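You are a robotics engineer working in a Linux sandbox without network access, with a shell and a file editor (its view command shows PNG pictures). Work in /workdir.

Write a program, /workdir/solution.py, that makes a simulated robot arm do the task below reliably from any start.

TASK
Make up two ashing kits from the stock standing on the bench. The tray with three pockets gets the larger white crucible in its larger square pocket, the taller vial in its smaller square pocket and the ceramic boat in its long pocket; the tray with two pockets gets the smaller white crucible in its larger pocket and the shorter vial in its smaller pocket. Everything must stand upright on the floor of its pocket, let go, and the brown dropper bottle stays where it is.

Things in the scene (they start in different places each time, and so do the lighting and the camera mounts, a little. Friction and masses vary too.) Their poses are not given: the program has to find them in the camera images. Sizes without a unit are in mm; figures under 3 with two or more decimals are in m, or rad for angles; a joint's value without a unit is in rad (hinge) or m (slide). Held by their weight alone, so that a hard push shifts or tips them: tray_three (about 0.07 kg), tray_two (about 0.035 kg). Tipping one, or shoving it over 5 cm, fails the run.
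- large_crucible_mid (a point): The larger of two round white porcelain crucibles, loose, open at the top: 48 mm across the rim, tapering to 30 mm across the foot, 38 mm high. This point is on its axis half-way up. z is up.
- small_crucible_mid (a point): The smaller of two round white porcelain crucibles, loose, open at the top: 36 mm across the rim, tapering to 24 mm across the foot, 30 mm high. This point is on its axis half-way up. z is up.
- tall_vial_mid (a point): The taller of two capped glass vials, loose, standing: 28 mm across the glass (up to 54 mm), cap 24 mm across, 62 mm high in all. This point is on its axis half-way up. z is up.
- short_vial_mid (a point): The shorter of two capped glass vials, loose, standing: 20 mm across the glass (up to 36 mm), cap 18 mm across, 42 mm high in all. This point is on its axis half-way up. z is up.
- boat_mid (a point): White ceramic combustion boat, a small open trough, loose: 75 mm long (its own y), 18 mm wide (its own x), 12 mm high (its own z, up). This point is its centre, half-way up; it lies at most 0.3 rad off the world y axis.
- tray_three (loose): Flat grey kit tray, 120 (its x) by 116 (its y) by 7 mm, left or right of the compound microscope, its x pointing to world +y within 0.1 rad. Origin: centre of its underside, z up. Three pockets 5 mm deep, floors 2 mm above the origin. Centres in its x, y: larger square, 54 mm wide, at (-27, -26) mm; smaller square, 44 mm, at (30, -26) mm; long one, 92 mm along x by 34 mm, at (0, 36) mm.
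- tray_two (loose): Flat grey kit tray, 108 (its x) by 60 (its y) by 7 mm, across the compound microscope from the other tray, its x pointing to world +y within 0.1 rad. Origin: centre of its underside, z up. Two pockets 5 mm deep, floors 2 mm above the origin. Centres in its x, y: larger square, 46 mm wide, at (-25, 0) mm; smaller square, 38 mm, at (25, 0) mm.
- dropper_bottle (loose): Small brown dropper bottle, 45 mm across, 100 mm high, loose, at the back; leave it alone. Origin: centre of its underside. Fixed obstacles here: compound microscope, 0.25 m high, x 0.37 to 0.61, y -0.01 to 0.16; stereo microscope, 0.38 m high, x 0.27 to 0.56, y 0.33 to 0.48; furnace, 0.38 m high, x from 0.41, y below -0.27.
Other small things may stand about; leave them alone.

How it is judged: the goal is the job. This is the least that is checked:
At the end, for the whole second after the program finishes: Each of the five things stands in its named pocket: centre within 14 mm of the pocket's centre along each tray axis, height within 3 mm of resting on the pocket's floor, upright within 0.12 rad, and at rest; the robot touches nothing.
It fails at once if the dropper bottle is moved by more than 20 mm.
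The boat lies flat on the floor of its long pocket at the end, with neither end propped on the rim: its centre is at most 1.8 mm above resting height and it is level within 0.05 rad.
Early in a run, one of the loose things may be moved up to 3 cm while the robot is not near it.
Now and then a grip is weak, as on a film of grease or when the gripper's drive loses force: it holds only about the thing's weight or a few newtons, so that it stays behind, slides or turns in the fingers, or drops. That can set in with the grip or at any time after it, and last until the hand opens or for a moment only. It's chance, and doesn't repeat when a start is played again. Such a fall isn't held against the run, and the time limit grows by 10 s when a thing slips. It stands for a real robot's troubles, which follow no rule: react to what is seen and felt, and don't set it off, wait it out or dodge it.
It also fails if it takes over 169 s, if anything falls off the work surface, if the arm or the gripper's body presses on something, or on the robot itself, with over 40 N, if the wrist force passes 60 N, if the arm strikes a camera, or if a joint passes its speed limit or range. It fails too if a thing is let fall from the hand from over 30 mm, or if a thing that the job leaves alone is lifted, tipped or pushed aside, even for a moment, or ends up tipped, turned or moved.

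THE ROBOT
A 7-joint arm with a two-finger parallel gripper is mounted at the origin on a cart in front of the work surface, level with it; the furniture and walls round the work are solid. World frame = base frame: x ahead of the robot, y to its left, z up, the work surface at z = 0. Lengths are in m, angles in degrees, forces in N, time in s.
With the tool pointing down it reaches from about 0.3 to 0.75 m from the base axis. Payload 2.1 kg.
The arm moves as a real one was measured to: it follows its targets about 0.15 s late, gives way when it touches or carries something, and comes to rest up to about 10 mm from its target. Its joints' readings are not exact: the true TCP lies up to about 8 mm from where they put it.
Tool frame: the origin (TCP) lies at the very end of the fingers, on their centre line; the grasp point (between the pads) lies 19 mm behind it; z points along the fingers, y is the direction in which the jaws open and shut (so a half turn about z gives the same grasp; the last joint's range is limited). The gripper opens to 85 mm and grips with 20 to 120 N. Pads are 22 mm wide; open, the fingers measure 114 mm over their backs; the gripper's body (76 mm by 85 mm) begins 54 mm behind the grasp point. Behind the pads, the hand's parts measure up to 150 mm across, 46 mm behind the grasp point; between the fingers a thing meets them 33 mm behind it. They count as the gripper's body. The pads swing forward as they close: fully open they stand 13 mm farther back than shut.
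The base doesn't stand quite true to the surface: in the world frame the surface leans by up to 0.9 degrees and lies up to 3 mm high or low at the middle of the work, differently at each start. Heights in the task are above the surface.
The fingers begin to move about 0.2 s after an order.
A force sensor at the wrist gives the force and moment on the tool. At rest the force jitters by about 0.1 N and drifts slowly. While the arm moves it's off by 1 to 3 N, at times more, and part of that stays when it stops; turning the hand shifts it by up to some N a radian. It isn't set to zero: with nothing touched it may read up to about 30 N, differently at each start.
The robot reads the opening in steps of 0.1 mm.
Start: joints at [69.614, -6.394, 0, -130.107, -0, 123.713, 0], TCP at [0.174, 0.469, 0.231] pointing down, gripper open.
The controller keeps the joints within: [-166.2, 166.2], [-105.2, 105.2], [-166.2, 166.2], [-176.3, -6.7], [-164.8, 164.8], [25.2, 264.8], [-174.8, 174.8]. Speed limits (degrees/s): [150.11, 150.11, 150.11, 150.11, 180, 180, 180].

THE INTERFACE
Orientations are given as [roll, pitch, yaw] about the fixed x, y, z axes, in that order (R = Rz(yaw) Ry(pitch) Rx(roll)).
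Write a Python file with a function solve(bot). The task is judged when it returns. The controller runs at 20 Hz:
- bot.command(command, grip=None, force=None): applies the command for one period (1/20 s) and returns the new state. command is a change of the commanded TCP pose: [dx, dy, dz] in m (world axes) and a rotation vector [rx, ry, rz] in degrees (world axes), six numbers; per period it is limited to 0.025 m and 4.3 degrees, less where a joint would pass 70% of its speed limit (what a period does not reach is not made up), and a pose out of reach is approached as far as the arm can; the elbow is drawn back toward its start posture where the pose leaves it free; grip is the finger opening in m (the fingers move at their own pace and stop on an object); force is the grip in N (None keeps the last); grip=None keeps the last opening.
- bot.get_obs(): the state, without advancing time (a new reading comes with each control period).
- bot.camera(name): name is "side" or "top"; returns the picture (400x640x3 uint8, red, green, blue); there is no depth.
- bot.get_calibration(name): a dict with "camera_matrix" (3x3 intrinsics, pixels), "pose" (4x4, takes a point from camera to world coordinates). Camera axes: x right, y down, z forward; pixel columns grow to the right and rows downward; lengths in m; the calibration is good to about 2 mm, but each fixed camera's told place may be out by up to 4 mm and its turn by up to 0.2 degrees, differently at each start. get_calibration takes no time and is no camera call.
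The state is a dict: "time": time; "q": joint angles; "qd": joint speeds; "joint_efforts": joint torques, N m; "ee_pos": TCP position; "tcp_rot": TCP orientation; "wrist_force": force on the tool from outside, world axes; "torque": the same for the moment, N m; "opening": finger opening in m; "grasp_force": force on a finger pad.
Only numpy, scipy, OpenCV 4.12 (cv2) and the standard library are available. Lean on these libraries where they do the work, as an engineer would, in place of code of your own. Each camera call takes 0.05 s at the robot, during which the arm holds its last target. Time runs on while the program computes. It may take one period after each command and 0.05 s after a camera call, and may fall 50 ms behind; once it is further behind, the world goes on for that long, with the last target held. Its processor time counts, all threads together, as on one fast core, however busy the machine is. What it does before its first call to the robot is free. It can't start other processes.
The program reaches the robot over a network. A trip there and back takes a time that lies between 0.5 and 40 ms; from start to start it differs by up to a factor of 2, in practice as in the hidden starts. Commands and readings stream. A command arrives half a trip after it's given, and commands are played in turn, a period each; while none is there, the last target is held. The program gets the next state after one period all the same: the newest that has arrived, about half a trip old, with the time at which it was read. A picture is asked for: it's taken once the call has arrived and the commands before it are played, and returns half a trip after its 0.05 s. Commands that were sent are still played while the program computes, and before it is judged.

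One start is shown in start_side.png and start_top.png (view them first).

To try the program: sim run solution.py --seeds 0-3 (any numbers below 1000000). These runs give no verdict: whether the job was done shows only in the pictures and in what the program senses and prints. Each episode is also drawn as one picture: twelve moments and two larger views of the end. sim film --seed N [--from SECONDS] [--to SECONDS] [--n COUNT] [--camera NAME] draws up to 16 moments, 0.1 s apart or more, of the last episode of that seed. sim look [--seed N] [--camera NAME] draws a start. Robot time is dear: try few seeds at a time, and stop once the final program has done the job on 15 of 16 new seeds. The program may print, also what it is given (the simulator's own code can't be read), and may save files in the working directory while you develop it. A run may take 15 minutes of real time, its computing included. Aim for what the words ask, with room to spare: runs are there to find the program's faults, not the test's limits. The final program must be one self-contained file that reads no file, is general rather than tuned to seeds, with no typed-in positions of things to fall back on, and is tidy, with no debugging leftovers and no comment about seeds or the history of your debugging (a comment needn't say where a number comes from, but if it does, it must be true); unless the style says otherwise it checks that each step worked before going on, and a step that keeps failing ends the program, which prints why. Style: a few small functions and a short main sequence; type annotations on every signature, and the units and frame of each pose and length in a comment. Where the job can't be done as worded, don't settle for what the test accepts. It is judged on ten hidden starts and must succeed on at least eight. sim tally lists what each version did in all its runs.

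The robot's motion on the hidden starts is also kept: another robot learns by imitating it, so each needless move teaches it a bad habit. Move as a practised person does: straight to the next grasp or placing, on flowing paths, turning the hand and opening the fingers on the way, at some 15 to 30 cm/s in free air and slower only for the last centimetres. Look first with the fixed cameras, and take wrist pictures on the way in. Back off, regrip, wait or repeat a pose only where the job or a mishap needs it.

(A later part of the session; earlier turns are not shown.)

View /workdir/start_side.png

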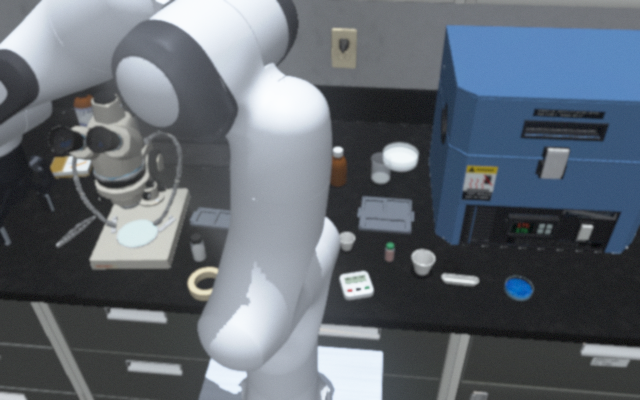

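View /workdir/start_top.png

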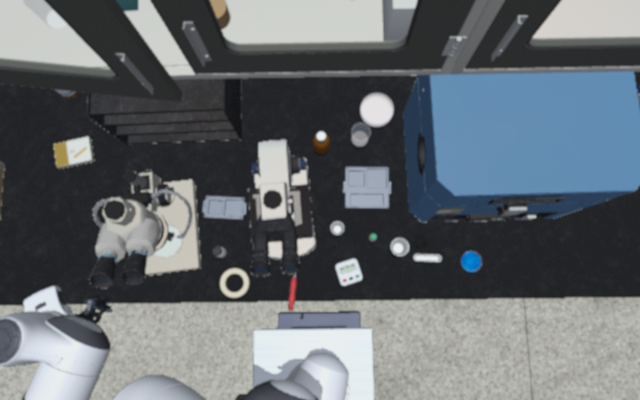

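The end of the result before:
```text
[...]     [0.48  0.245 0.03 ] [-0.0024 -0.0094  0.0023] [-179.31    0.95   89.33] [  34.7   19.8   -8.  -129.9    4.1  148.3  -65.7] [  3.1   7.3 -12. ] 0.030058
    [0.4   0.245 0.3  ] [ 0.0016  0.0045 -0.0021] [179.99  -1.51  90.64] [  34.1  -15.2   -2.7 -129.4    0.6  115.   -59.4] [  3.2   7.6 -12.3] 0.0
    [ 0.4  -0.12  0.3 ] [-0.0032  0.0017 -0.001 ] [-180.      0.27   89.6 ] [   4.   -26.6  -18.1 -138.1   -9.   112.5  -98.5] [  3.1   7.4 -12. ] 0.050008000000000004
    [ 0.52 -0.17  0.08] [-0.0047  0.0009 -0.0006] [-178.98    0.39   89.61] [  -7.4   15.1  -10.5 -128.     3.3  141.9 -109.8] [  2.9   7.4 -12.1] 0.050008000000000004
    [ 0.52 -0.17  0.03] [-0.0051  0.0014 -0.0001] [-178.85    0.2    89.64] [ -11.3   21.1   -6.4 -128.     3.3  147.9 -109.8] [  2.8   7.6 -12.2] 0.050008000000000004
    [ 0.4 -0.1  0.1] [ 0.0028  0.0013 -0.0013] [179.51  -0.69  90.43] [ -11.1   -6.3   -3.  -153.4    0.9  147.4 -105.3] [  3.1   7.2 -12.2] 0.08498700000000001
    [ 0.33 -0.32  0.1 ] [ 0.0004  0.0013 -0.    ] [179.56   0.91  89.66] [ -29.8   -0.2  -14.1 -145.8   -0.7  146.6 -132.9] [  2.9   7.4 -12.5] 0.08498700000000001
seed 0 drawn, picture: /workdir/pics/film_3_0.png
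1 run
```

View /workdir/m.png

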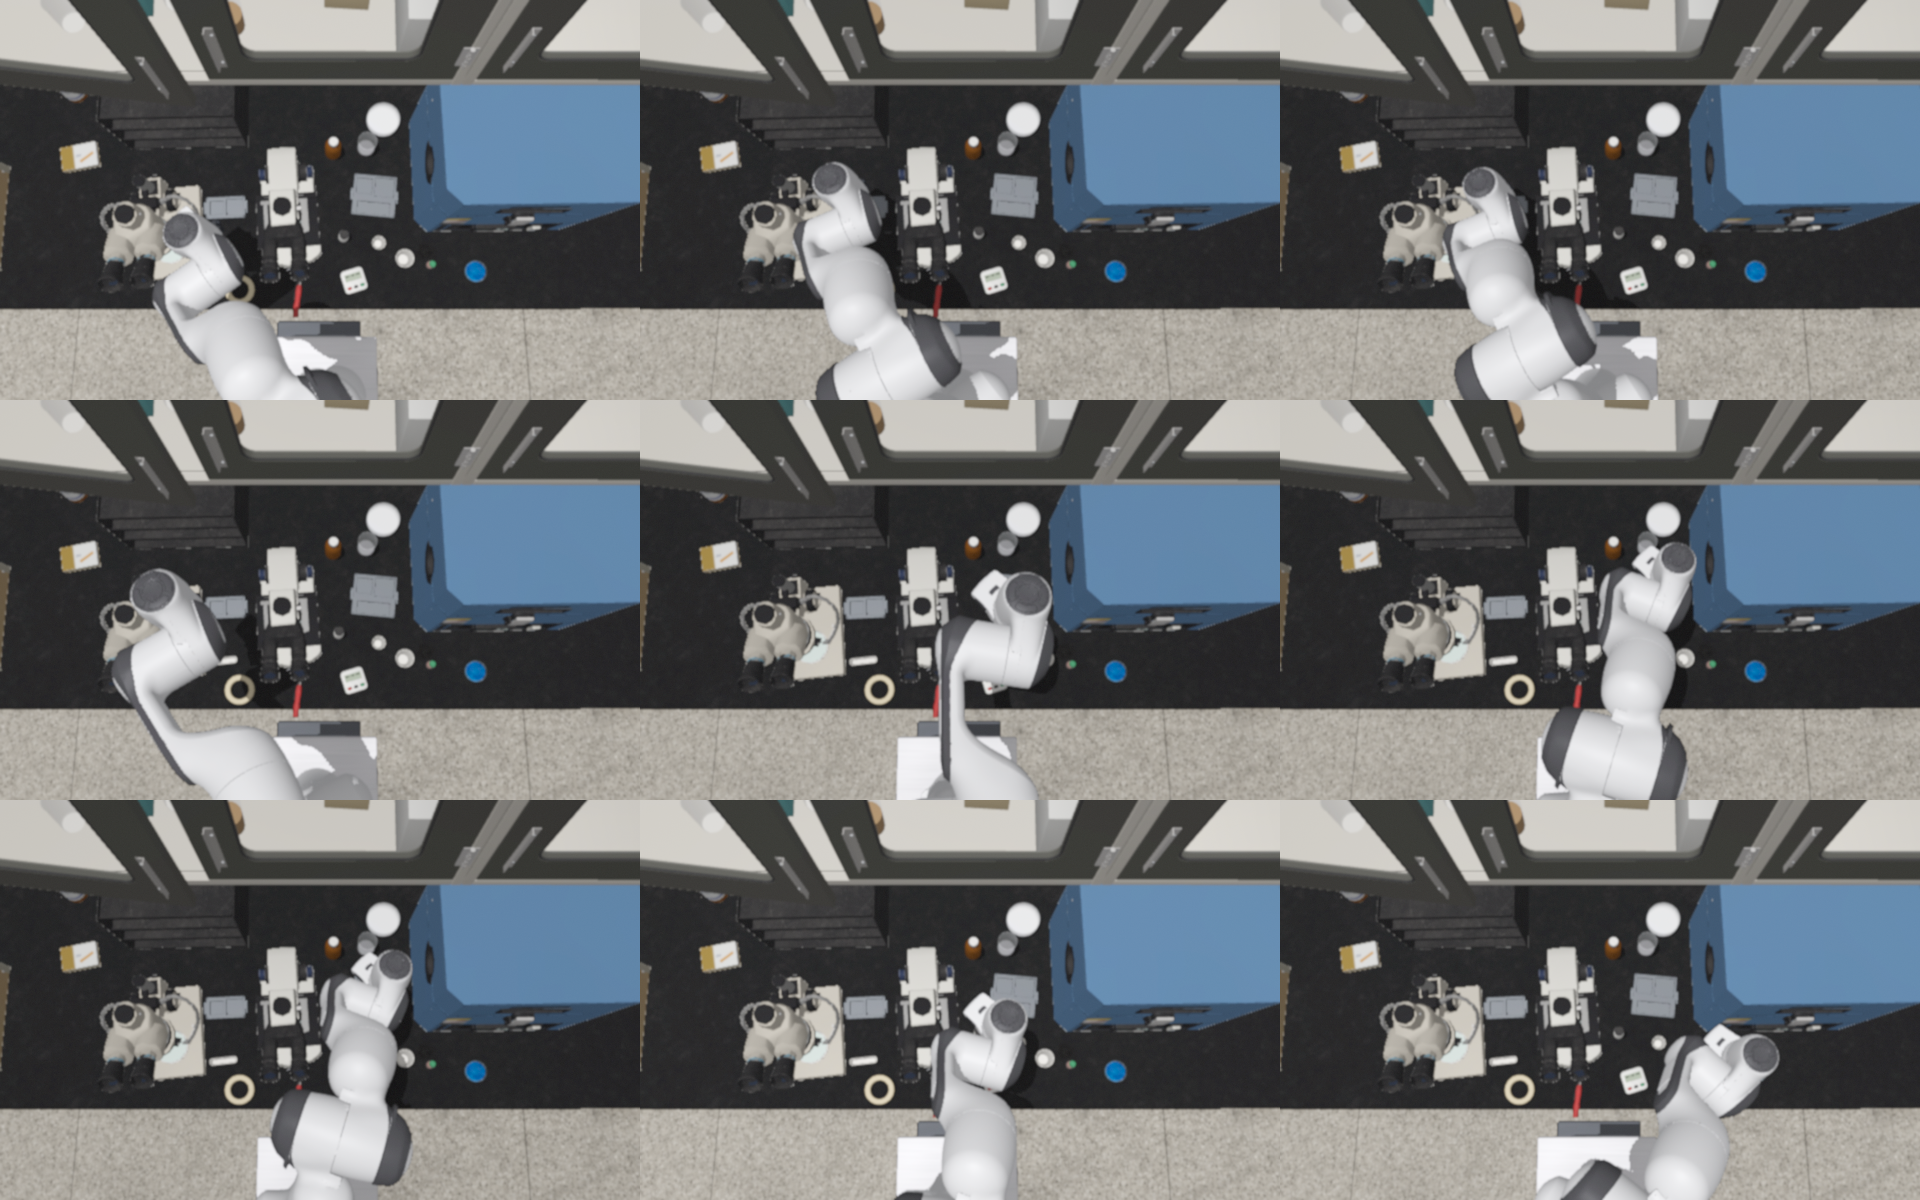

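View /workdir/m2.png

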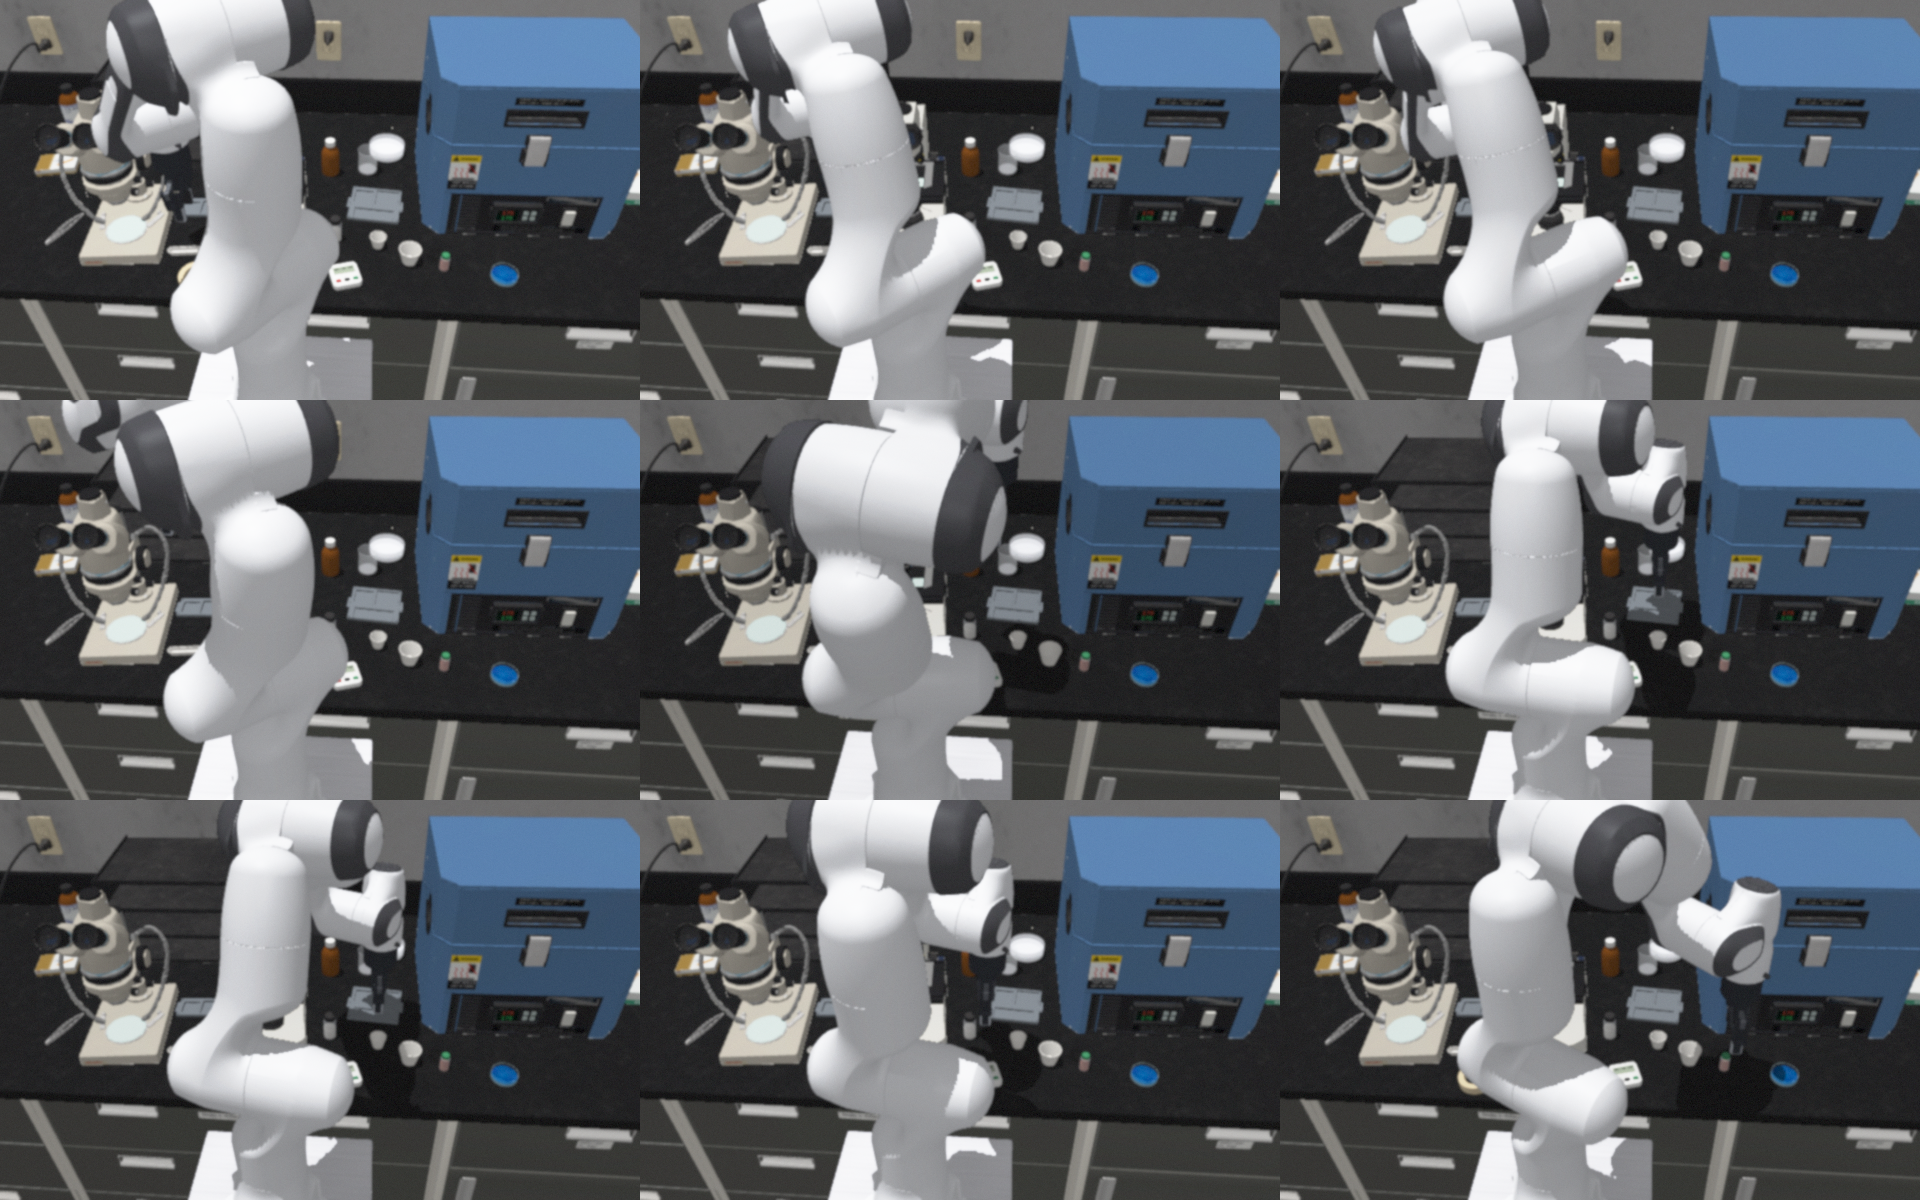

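```bash
cd /workdir; python3 - <<'E'
import cv2,numpy as np,pickle
np.set_printoptions(precision=1,suppress=True,linewidth=200)
d=pickle.load(open('data/explore.pkl','rb'))
for c,y,o in d['log'][40:190:3]:
    print(round(o['time'],2),c*1000,(np.array(o['ee_pos'])-c)*1000,np.array(o['joint_efforts']),np.array(o['wrist_force']),np.array(o['q']))
def fk(q):
    a=[0,0,0,.0825,-.0825,0,.088];dd=[.333,0,.316,0,.384,0,0];al=np.radians([0,-90,90,90,-90,90,90]);T=np.eye(4);out=[]
    for i in range(7):
        t=np.radians(q[i]);ca,sa,c,s=np.cos(al[i]),np.sin(al[i]),np.cos(t),np.sin(t)
        T=T@np.array([[c,-s,0,a[i]],[s*ca,c*ca,-sa,-sa*dd[i]],[s*sa,c*sa,ca,ca*dd[i]],[0,0,0,1]]);out.append(T)
    return out
ims=[]
for o,t,s in d['shots']:
    T=fk(o['q'])[-1];print((np.linalg.inv(T)@[*o['ee_pos'],1])*1000)
    cal=d['cal']['top'];p=np.linalg.inv(cal['pose'])@T@[0,0,-.08,1];u=cal['camera_matrix']@p[:3]/p[2]
    im=cv2.getRectSubPix(t,(80,80),(u[0],u[1]));ims.append(cv2.resize(im,None,fx=5,fy=5,interpolation=cv2.INTER_CUBIC)[:,:,::-1])
cv2.imwrite('m.png',np.vstack([np.hstack(ims[:5]),np.hstack(ims[5:])]))
E
```

View /workdir/m.png

View /workdir/pics/film_3_0.png

```text
2.17 [335.6 249.8 141. ] [-40.3  -0.4  24.3] [ -0.9 -14.7   1.5  22.1   0.7   3.4  -0.3] [  2.6   7.3 -12.6] [  55.5  -21.3  -16.5 -155.3   -7.2  134.9  -43.7]
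2.32 [357.7 246.7 127.5] [-30.9  -3.1  19.2] [ -0.7 -18.6   1.5  21.4   1.6   3.4  -0.4] [  3.    8.2 -11.2] [  54.3  -14.9  -18.2 -152.6   -7.   138.3  -47.3]
2.47 [369.2 245.1 120.5] [-18.9  -4.4  10.7] [ -0.5 -22.    1.1  20.8   1.3   3.4  -0.3] [  3.5   7.5 -12.5] [  53.2   -9.5  -19.  -149.9   -5.5  140.5  -50.6]
2.62 [370. 245. 120.] [-6.1 -5.1  1.4] [ -0.4 -24.5   1.9  20.5   1.3   3.3  -0.3] [  3.6   7.2 -12.9] [  52.4   -6.1  -19.  -147.9   -4.2  141.5  -52.7]
2.77 [370. 245. 120.] [-2.6 -4.5 -1. ] [ -0.9 -23.8   1.8  20.4   1.4   3.2  -0.3] [  3.4   7.7 -12.8] [  52.    -5.1  -18.8 -147.3   -3.7  141.6  -53.3]
2.92 [370. 245. 120.] [-2.6 -3.3 -0.4] [ -1.2 -23.8   1.4  20.4   1.4   3.1  -0.4] [  3.    7.4 -12.4] [  51.4   -5.1  -18.  -147.2   -3.6  141.6  -53.3]
3.19 [371.6 245.  119.4] [-4.  -3.5  0.4] [ -0.9 -23.9   1.4  20.3   1.4   3.1  -0.4] [  3.    7.2 -12.4] [  49.9   -5.1  -16.5 -147.2   -3.4  141.6  -53.5]
3.34 [391.8 245.  112.1] [-23.3  -3.8   8.1] [ -2.2 -22.1   0.3  21.5   1.6   3.5  -0.4] [  2.1   7.3 -12.6] [  49.5   -5.1  -16.2 -147.1   -3.3  141.6  -53.8]
3.49 [425. 245. 100.] [-42.6  -5.1  20.1] [ -2.2 -20.7  -0.3  21.4   1.6   3.5  -0.4] [  1.8   7.9 -12.2] [  48.3   -3.6  -16.2 -145.7   -2.2  142.1  -55.7]
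3.64 [458.2 245.   87.9] [-44.8  -7.5  25.1] [ -1.1 -24.3   0.3  20.7   1.4   3.4  -0.4] [  1.7   7.  -12.8] [  46.2    1.   -16.2 -141.6    0.1  143.   -59.4]
3.79 [478.4 245.   80.6] [-30.1  -9.3  17.8] [ -0.3 -30.6   0.8  20.    1.2   3.4  -0.3] [  3.7   6.4 -11.9] [  44.1    7.4  -16.  -136.     2.5  143.3  -63.1]
3.94 [480. 245.  80.] [-7.4 -7.9  3.6] [  0.3 -36.1   0.4  19.6   1.2   2.9  -0.3] [  4.    7.7 -13.5] [  42.3   12.6  -15.2 -131.4    4.   143.3  -65.1]
4.09 [480. 245.  80.] [-1.1 -4.5 -2.8] [ -1.1 -36.4  -1.   20.4   1.2   2.8  -0.3] [  3.5   7.4 -12.9] [  41.3   14.5  -14.2 -129.8    4.1  143.3  -65.3]
4.24 [480. 245.  80.] [-0.8 -2.1 -2.3] [ -1.4 -35.9  -1.   20.1   1.    2.7  -0.3] [  3.    7.3 -11.9] [  40.7   14.5  -13.4 -129.6    4.1  143.3  -65.3]
4.52 [480.  245.   79.3] [-0.7 -2.1 -1.8] [ -0.9 -36.2  -0.6  20.3   0.7   2.7  -0.3] [  3.    7.2 -12.5] [  39.5   14.5  -12.3 -129.6    4.1  143.3  -65.3]
4.67 [480.  245.   70.1] [-1.  -1.7  7.2] [ -1.1 -34.4  -0.5  19.1   0.7   2.7  -0.2] [  3.    7.  -12.4] [  39.2   14.5  -12.  -129.6    4.1  143.3  -65.3]
4.82 [480. 245.  55.] [-2.8 -2.  19.3] [ -1.1 -31.7  -0.5  17.6   0.8   3.3  -0.2] [  3.1   7.3 -11.7] [  38.6   14.7  -11.3 -129.6    4.1  143.4  -65.3]
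4.97 [480.  245.   39.9] [-5.  -4.5 21.5] [  0.1 -32.6   0.8  17.7   1.    3.3  -0.4] [  3.2   6.9 -11.5] [  37.7   16.1  -10.5 -129.8    4.1  144.5  -65.4]
5.12 [480.  245.   30.7] [-3.7 -9.  14.6] [  1.7 -34.9   2.   18.3   1.1   3.4  -0.4] [  2.4   7.4 -12.9] [  36.7   18.1   -9.8 -129.9    4.1  146.4  -65.6]
5.27 [480. 245.  30.] [ -2.8 -11.1   4.5] [  2.3 -36.3   2.5  18.9   0.9   3.4  -0.3] [  3.4   6.6 -12.9] [  35.8   19.5   -9.1 -129.9    4.1  147.8  -65.7]
5.42 [480. 245.  30.] [ -2.4 -10.4   2.6] [  2.  -35.9   2.5  18.7   0.7   3.3  -0.3] [  3.    7.5 -12.4] [  35.3   19.7   -8.6 -129.9    4.1  148.2  -65.7]
5.57 [480. 245.  30.] [-2.3 -9.8  2.4] [  1.9 -36.    2.5  18.7   0.5   3.3  -0.3] [  2.9   7.2 -12.1] [  35.    19.8   -8.2 -129.9    4.1  148.3  -65.7]
5.83 [479.8 245.   30.7] [-2.4 -8.9  1.3] [  1.8 -36.2   2.4  18.8   0.3   3.3  -0.2] [  3.    7.3 -12.3] [  34.4   19.8   -7.6 -129.9    4.1  148.4  -65.7]
5.98 [476.8 245.   40.9] [ 0.5 -8.7 -9. ] [  1.9 -38.3   2.6  19.5   0.1   3.4  -0.2] [  3.    7.3 -12.2] [  34.2   19.8   -7.4 -129.9    4.1  148.4  -65.7]
6.13 [470.7 245.   61.3] [  7.2  -7.8 -27.5] [  2.6 -43.    3.2  20.7  -0.4   2.8  -0.1] [  2.7   6.3 -13.6] [  34.1   19.6   -7.3 -129.9    4.1  148.4  -65.7]
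6.28 [462.4 245.   89.4] [ 19.2  -1.4 -39.5] [  2.  -42.5   2.2  19.3  -0.5   1.7   0.4] [  2.6   7.  -13. ] [  34.1   17.7   -7.  -129.9    4.   147.9  -65.7]
6.43 [452.5 245.  122.7] [ 23.1   6.9 -42.6] [  0.1 -39.2  -0.3  19.2  -0.5   1.7   0.4] [  2.6   7.7 -13.3] [  34.1   13.5   -6.3 -130.5    3.4  144.6  -65. ]
6.58 [441.8 245.  158.9] [ 23.1   9.3 -41.7] [  0.3 -35.7   0.3  20.1  -0.4   1.8   0.4] [  2.3   6.8 -12.6] [  34.1    8.1   -5.7 -131.4    2.5  140.2  -63.9]
6.73 [431.  245.  195.4] [ 22.2   8.2 -39.9] [  0.7 -32.9   1.   21.2  -0.3   1.8   0.4] [  2.7   6.8 -12. ] [  34.1    2.5   -5.3 -132.1    1.7  135.2  -62.9]
6.88 [420.7 245.  230. ] [ 19.9   7.9 -36.8] [  0.6 -30.2   1.   22.4  -0.3   1.7   0.4] [  3.7   7.3 -10.7] [  34.1   -2.7   -4.7 -132.2    1.1  130.2  -61.8]
7.03 [411.8 245.  260.1] [ 15.6   6.9 -32.6] [  0.5 -27.7   0.9  24.   -0.2   1.8   0.4] [  3.4   6.6 -11.7] [  34.1   -7.4   -4.  -132.1    0.8  125.6  -61. ]
7.18 [405.  245.  283.3] [ 11.6   6.1 -25.1] [  0.4 -25.2   0.9  24.1  -0.2   1.7   0.4] [  2.4   7.8 -11.2] [  34.1  -11.1   -3.5 -131.4    0.7  121.3  -60.3]
7.33 [400.8 245.  297.1] [  7.8   5.5 -15.2] [  0.2 -23.6   0.8  23.9  -0.2   1.7   0.4] [  3.1   7.  -11.6] [  34.1  -13.6   -3.  -130.3    0.6  117.8  -59.8]
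7.48 [400. 245. 300.] [ 3.7  5.  -4.5] [ -0.  -22.7   0.7  23.8  -0.2   1.7   0.4] [  2.8   7.6 -11.5] [  34.1  -14.9   -2.8 -129.6    0.6  115.7  -59.5]
7.63 [400. 245. 300.] [ 2.1  4.7 -1.9] [ -0.1 -23.1   0.9  24.3  -0.1   1.8   0.4] [  3.1   7.5 -12.7] [  34.1  -15.2   -2.7 -129.4    0.6  115.1  -59.4]
7.78 [400. 245. 300.] [ 1.7  4.5 -2. ] [ -0.2 -23.1   1.   24.3  -0.1   1.8   0.4] [  3.2   7.5 -12.4] [  34.1  -15.2   -2.7 -129.4    0.6  115.   -59.4]
7.93 [400. 245. 300.] [ 1.6  4.5 -2.1] [ -0.3 -23.1   1.   24.3  -0.1   1.7   0.4] [  3.2   7.6 -12.3] [  34.1  -15.2   -2.7 -129.4    0.6  115.   -59.4]
8.21 [400.  239.9 300. ] [ 1.5  9.8 -2. ] [ -1.  -23.3   0.5  24.1  -0.2   1.6   0.4] [  3.1   7.5 -12.2] [  34.1  -15.2   -2.7 -129.4    0.6  115.   -59.4]
8.36 [400.  225.7 300. ] [ 2.  21.3 -2.4] [ -2.2 -24.5  -1.5  23.5  -0.2   1.7   0. ] [  2.5   7.3 -12. ] [  33.9  -15.2   -2.7 -129.4    0.5  114.8  -59.4]
8.51 [400.  203.7 300. ] [ 4.9 30.9 -3.5] [ -2.3 -25.8  -2.1  23.4  -0.2   1.6  -0.4] [  2.7   9.3 -12.2] [  32.9  -15.4   -2.9 -129.7   -0.   114.4  -59.6]
8.66 [400.  175.6 300. ] [ 7.3 36.1 -4. ] [ -1.9 -24.8  -1.4  23.5  -0.2   1.6  -0.4] [  3.3   6.6 -13.1] [  31.6  -16.7   -4.1 -130.9   -0.6  114.   -61.2]
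8.81 [400.  142.7 300. ] [ 8.1 39.  -3. ] [ -1.7 -22.7  -0.8  23.4  -0.2   1.6  -0.4] [  3.5   7.9 -12.9] [  29.9  -18.9   -5.7 -132.8   -1.4  113.6  -63.7]
8.96 [400.  106.7 300. ] [ 7.9 41.  -2.3] [ -1.7 -20.7  -0.4  23.4  -0.2   1.7  -0.4] [  2.6   6.7 -12.3] [  28.   -21.3   -7.6 -134.8   -2.3  113.2  -66.9]
9.11 [400.   68.9 300. ] [ 7.6 41.7 -2.1] [ -1.6 -19.1   0.2  23.5  -0.2   1.7  -0.4] [  2.3   7.3 -12.1] [  25.6  -23.6   -9.7 -136.6   -3.6  112.9  -70.4]
9.26 [400.   30.8 300. ] [ 7.4 41.1 -2.1] [ -1.5 -17.8   0.9  23.6  -0.2   1.7  -0.4] [  3.4   7.3 -12.1] [  23.   -25.5  -11.9 -138.1   -4.9  112.7  -74.4]
9.41 [400.  -6. 300.] [ 7.  39.3 -2. ] [ -1.3 -16.6   1.6  23.5  -0.1   1.7  -0.4] [  2.6   7.2 -10.8] [  20.2  -26.8  -14.1 -139.    -6.2  112.5  -78.6]
9.56 [400.  -40.1 300. ] [ 6.5 36.3 -2. ] [ -1.1 -15.9   2.3  23.5  -0.2   1.8  -0.4] [  3.5   7.1 -12.4] [  17.3  -27.6  -16.2 -139.3   -7.3  112.5  -82.8]
9.71 [400. -70. 300.] [ 5.1 32.1 -2.7] [ -1.  -15.7   2.9  24.3  -0.1   2.1  -0.4] [  2.8   7.  -12.4] [  14.5  -27.8  -18.  -139.4   -8.2  112.5  -86.9]
9.86 [400.  -94.1 300. ] [ 1.8 27.2 -3.8] [ -0.9 -14.9   3.3  25.1  -0.1   2.4  -0.3] [  2.5   6.8 -12.4] [  11.9  -27.8  -19.4 -139.3   -8.8  112.5  -90.6]
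10.01 [ 400.  -111.1  300. ] [-0.5 21.3 -2.2] [ -0.7 -13.3   3.7  24.7  -0.1   2.5  -0.3] [  2.5   7.7 -13.1] [   9.6  -27.8  -20.3 -139.    -9.   112.5  -93.8]
[  -0.    -0.   280.4 1000. ]
[   0.    -0.   280.4 1000. ]
[   0.    -0.   280.4 1000. ]
[   0.    -0.   280.4 1000. ]
[   0.    -0.   280.4 1000. ]
[   0.     0.   280.4 1000. ]
[   0.     0.   280.4 1000. ]
[   0.     0.   280.4 1000. ]
[   0.     0.   280.4 1000. ]
[   0.     0.   280.4 1000. ]
```

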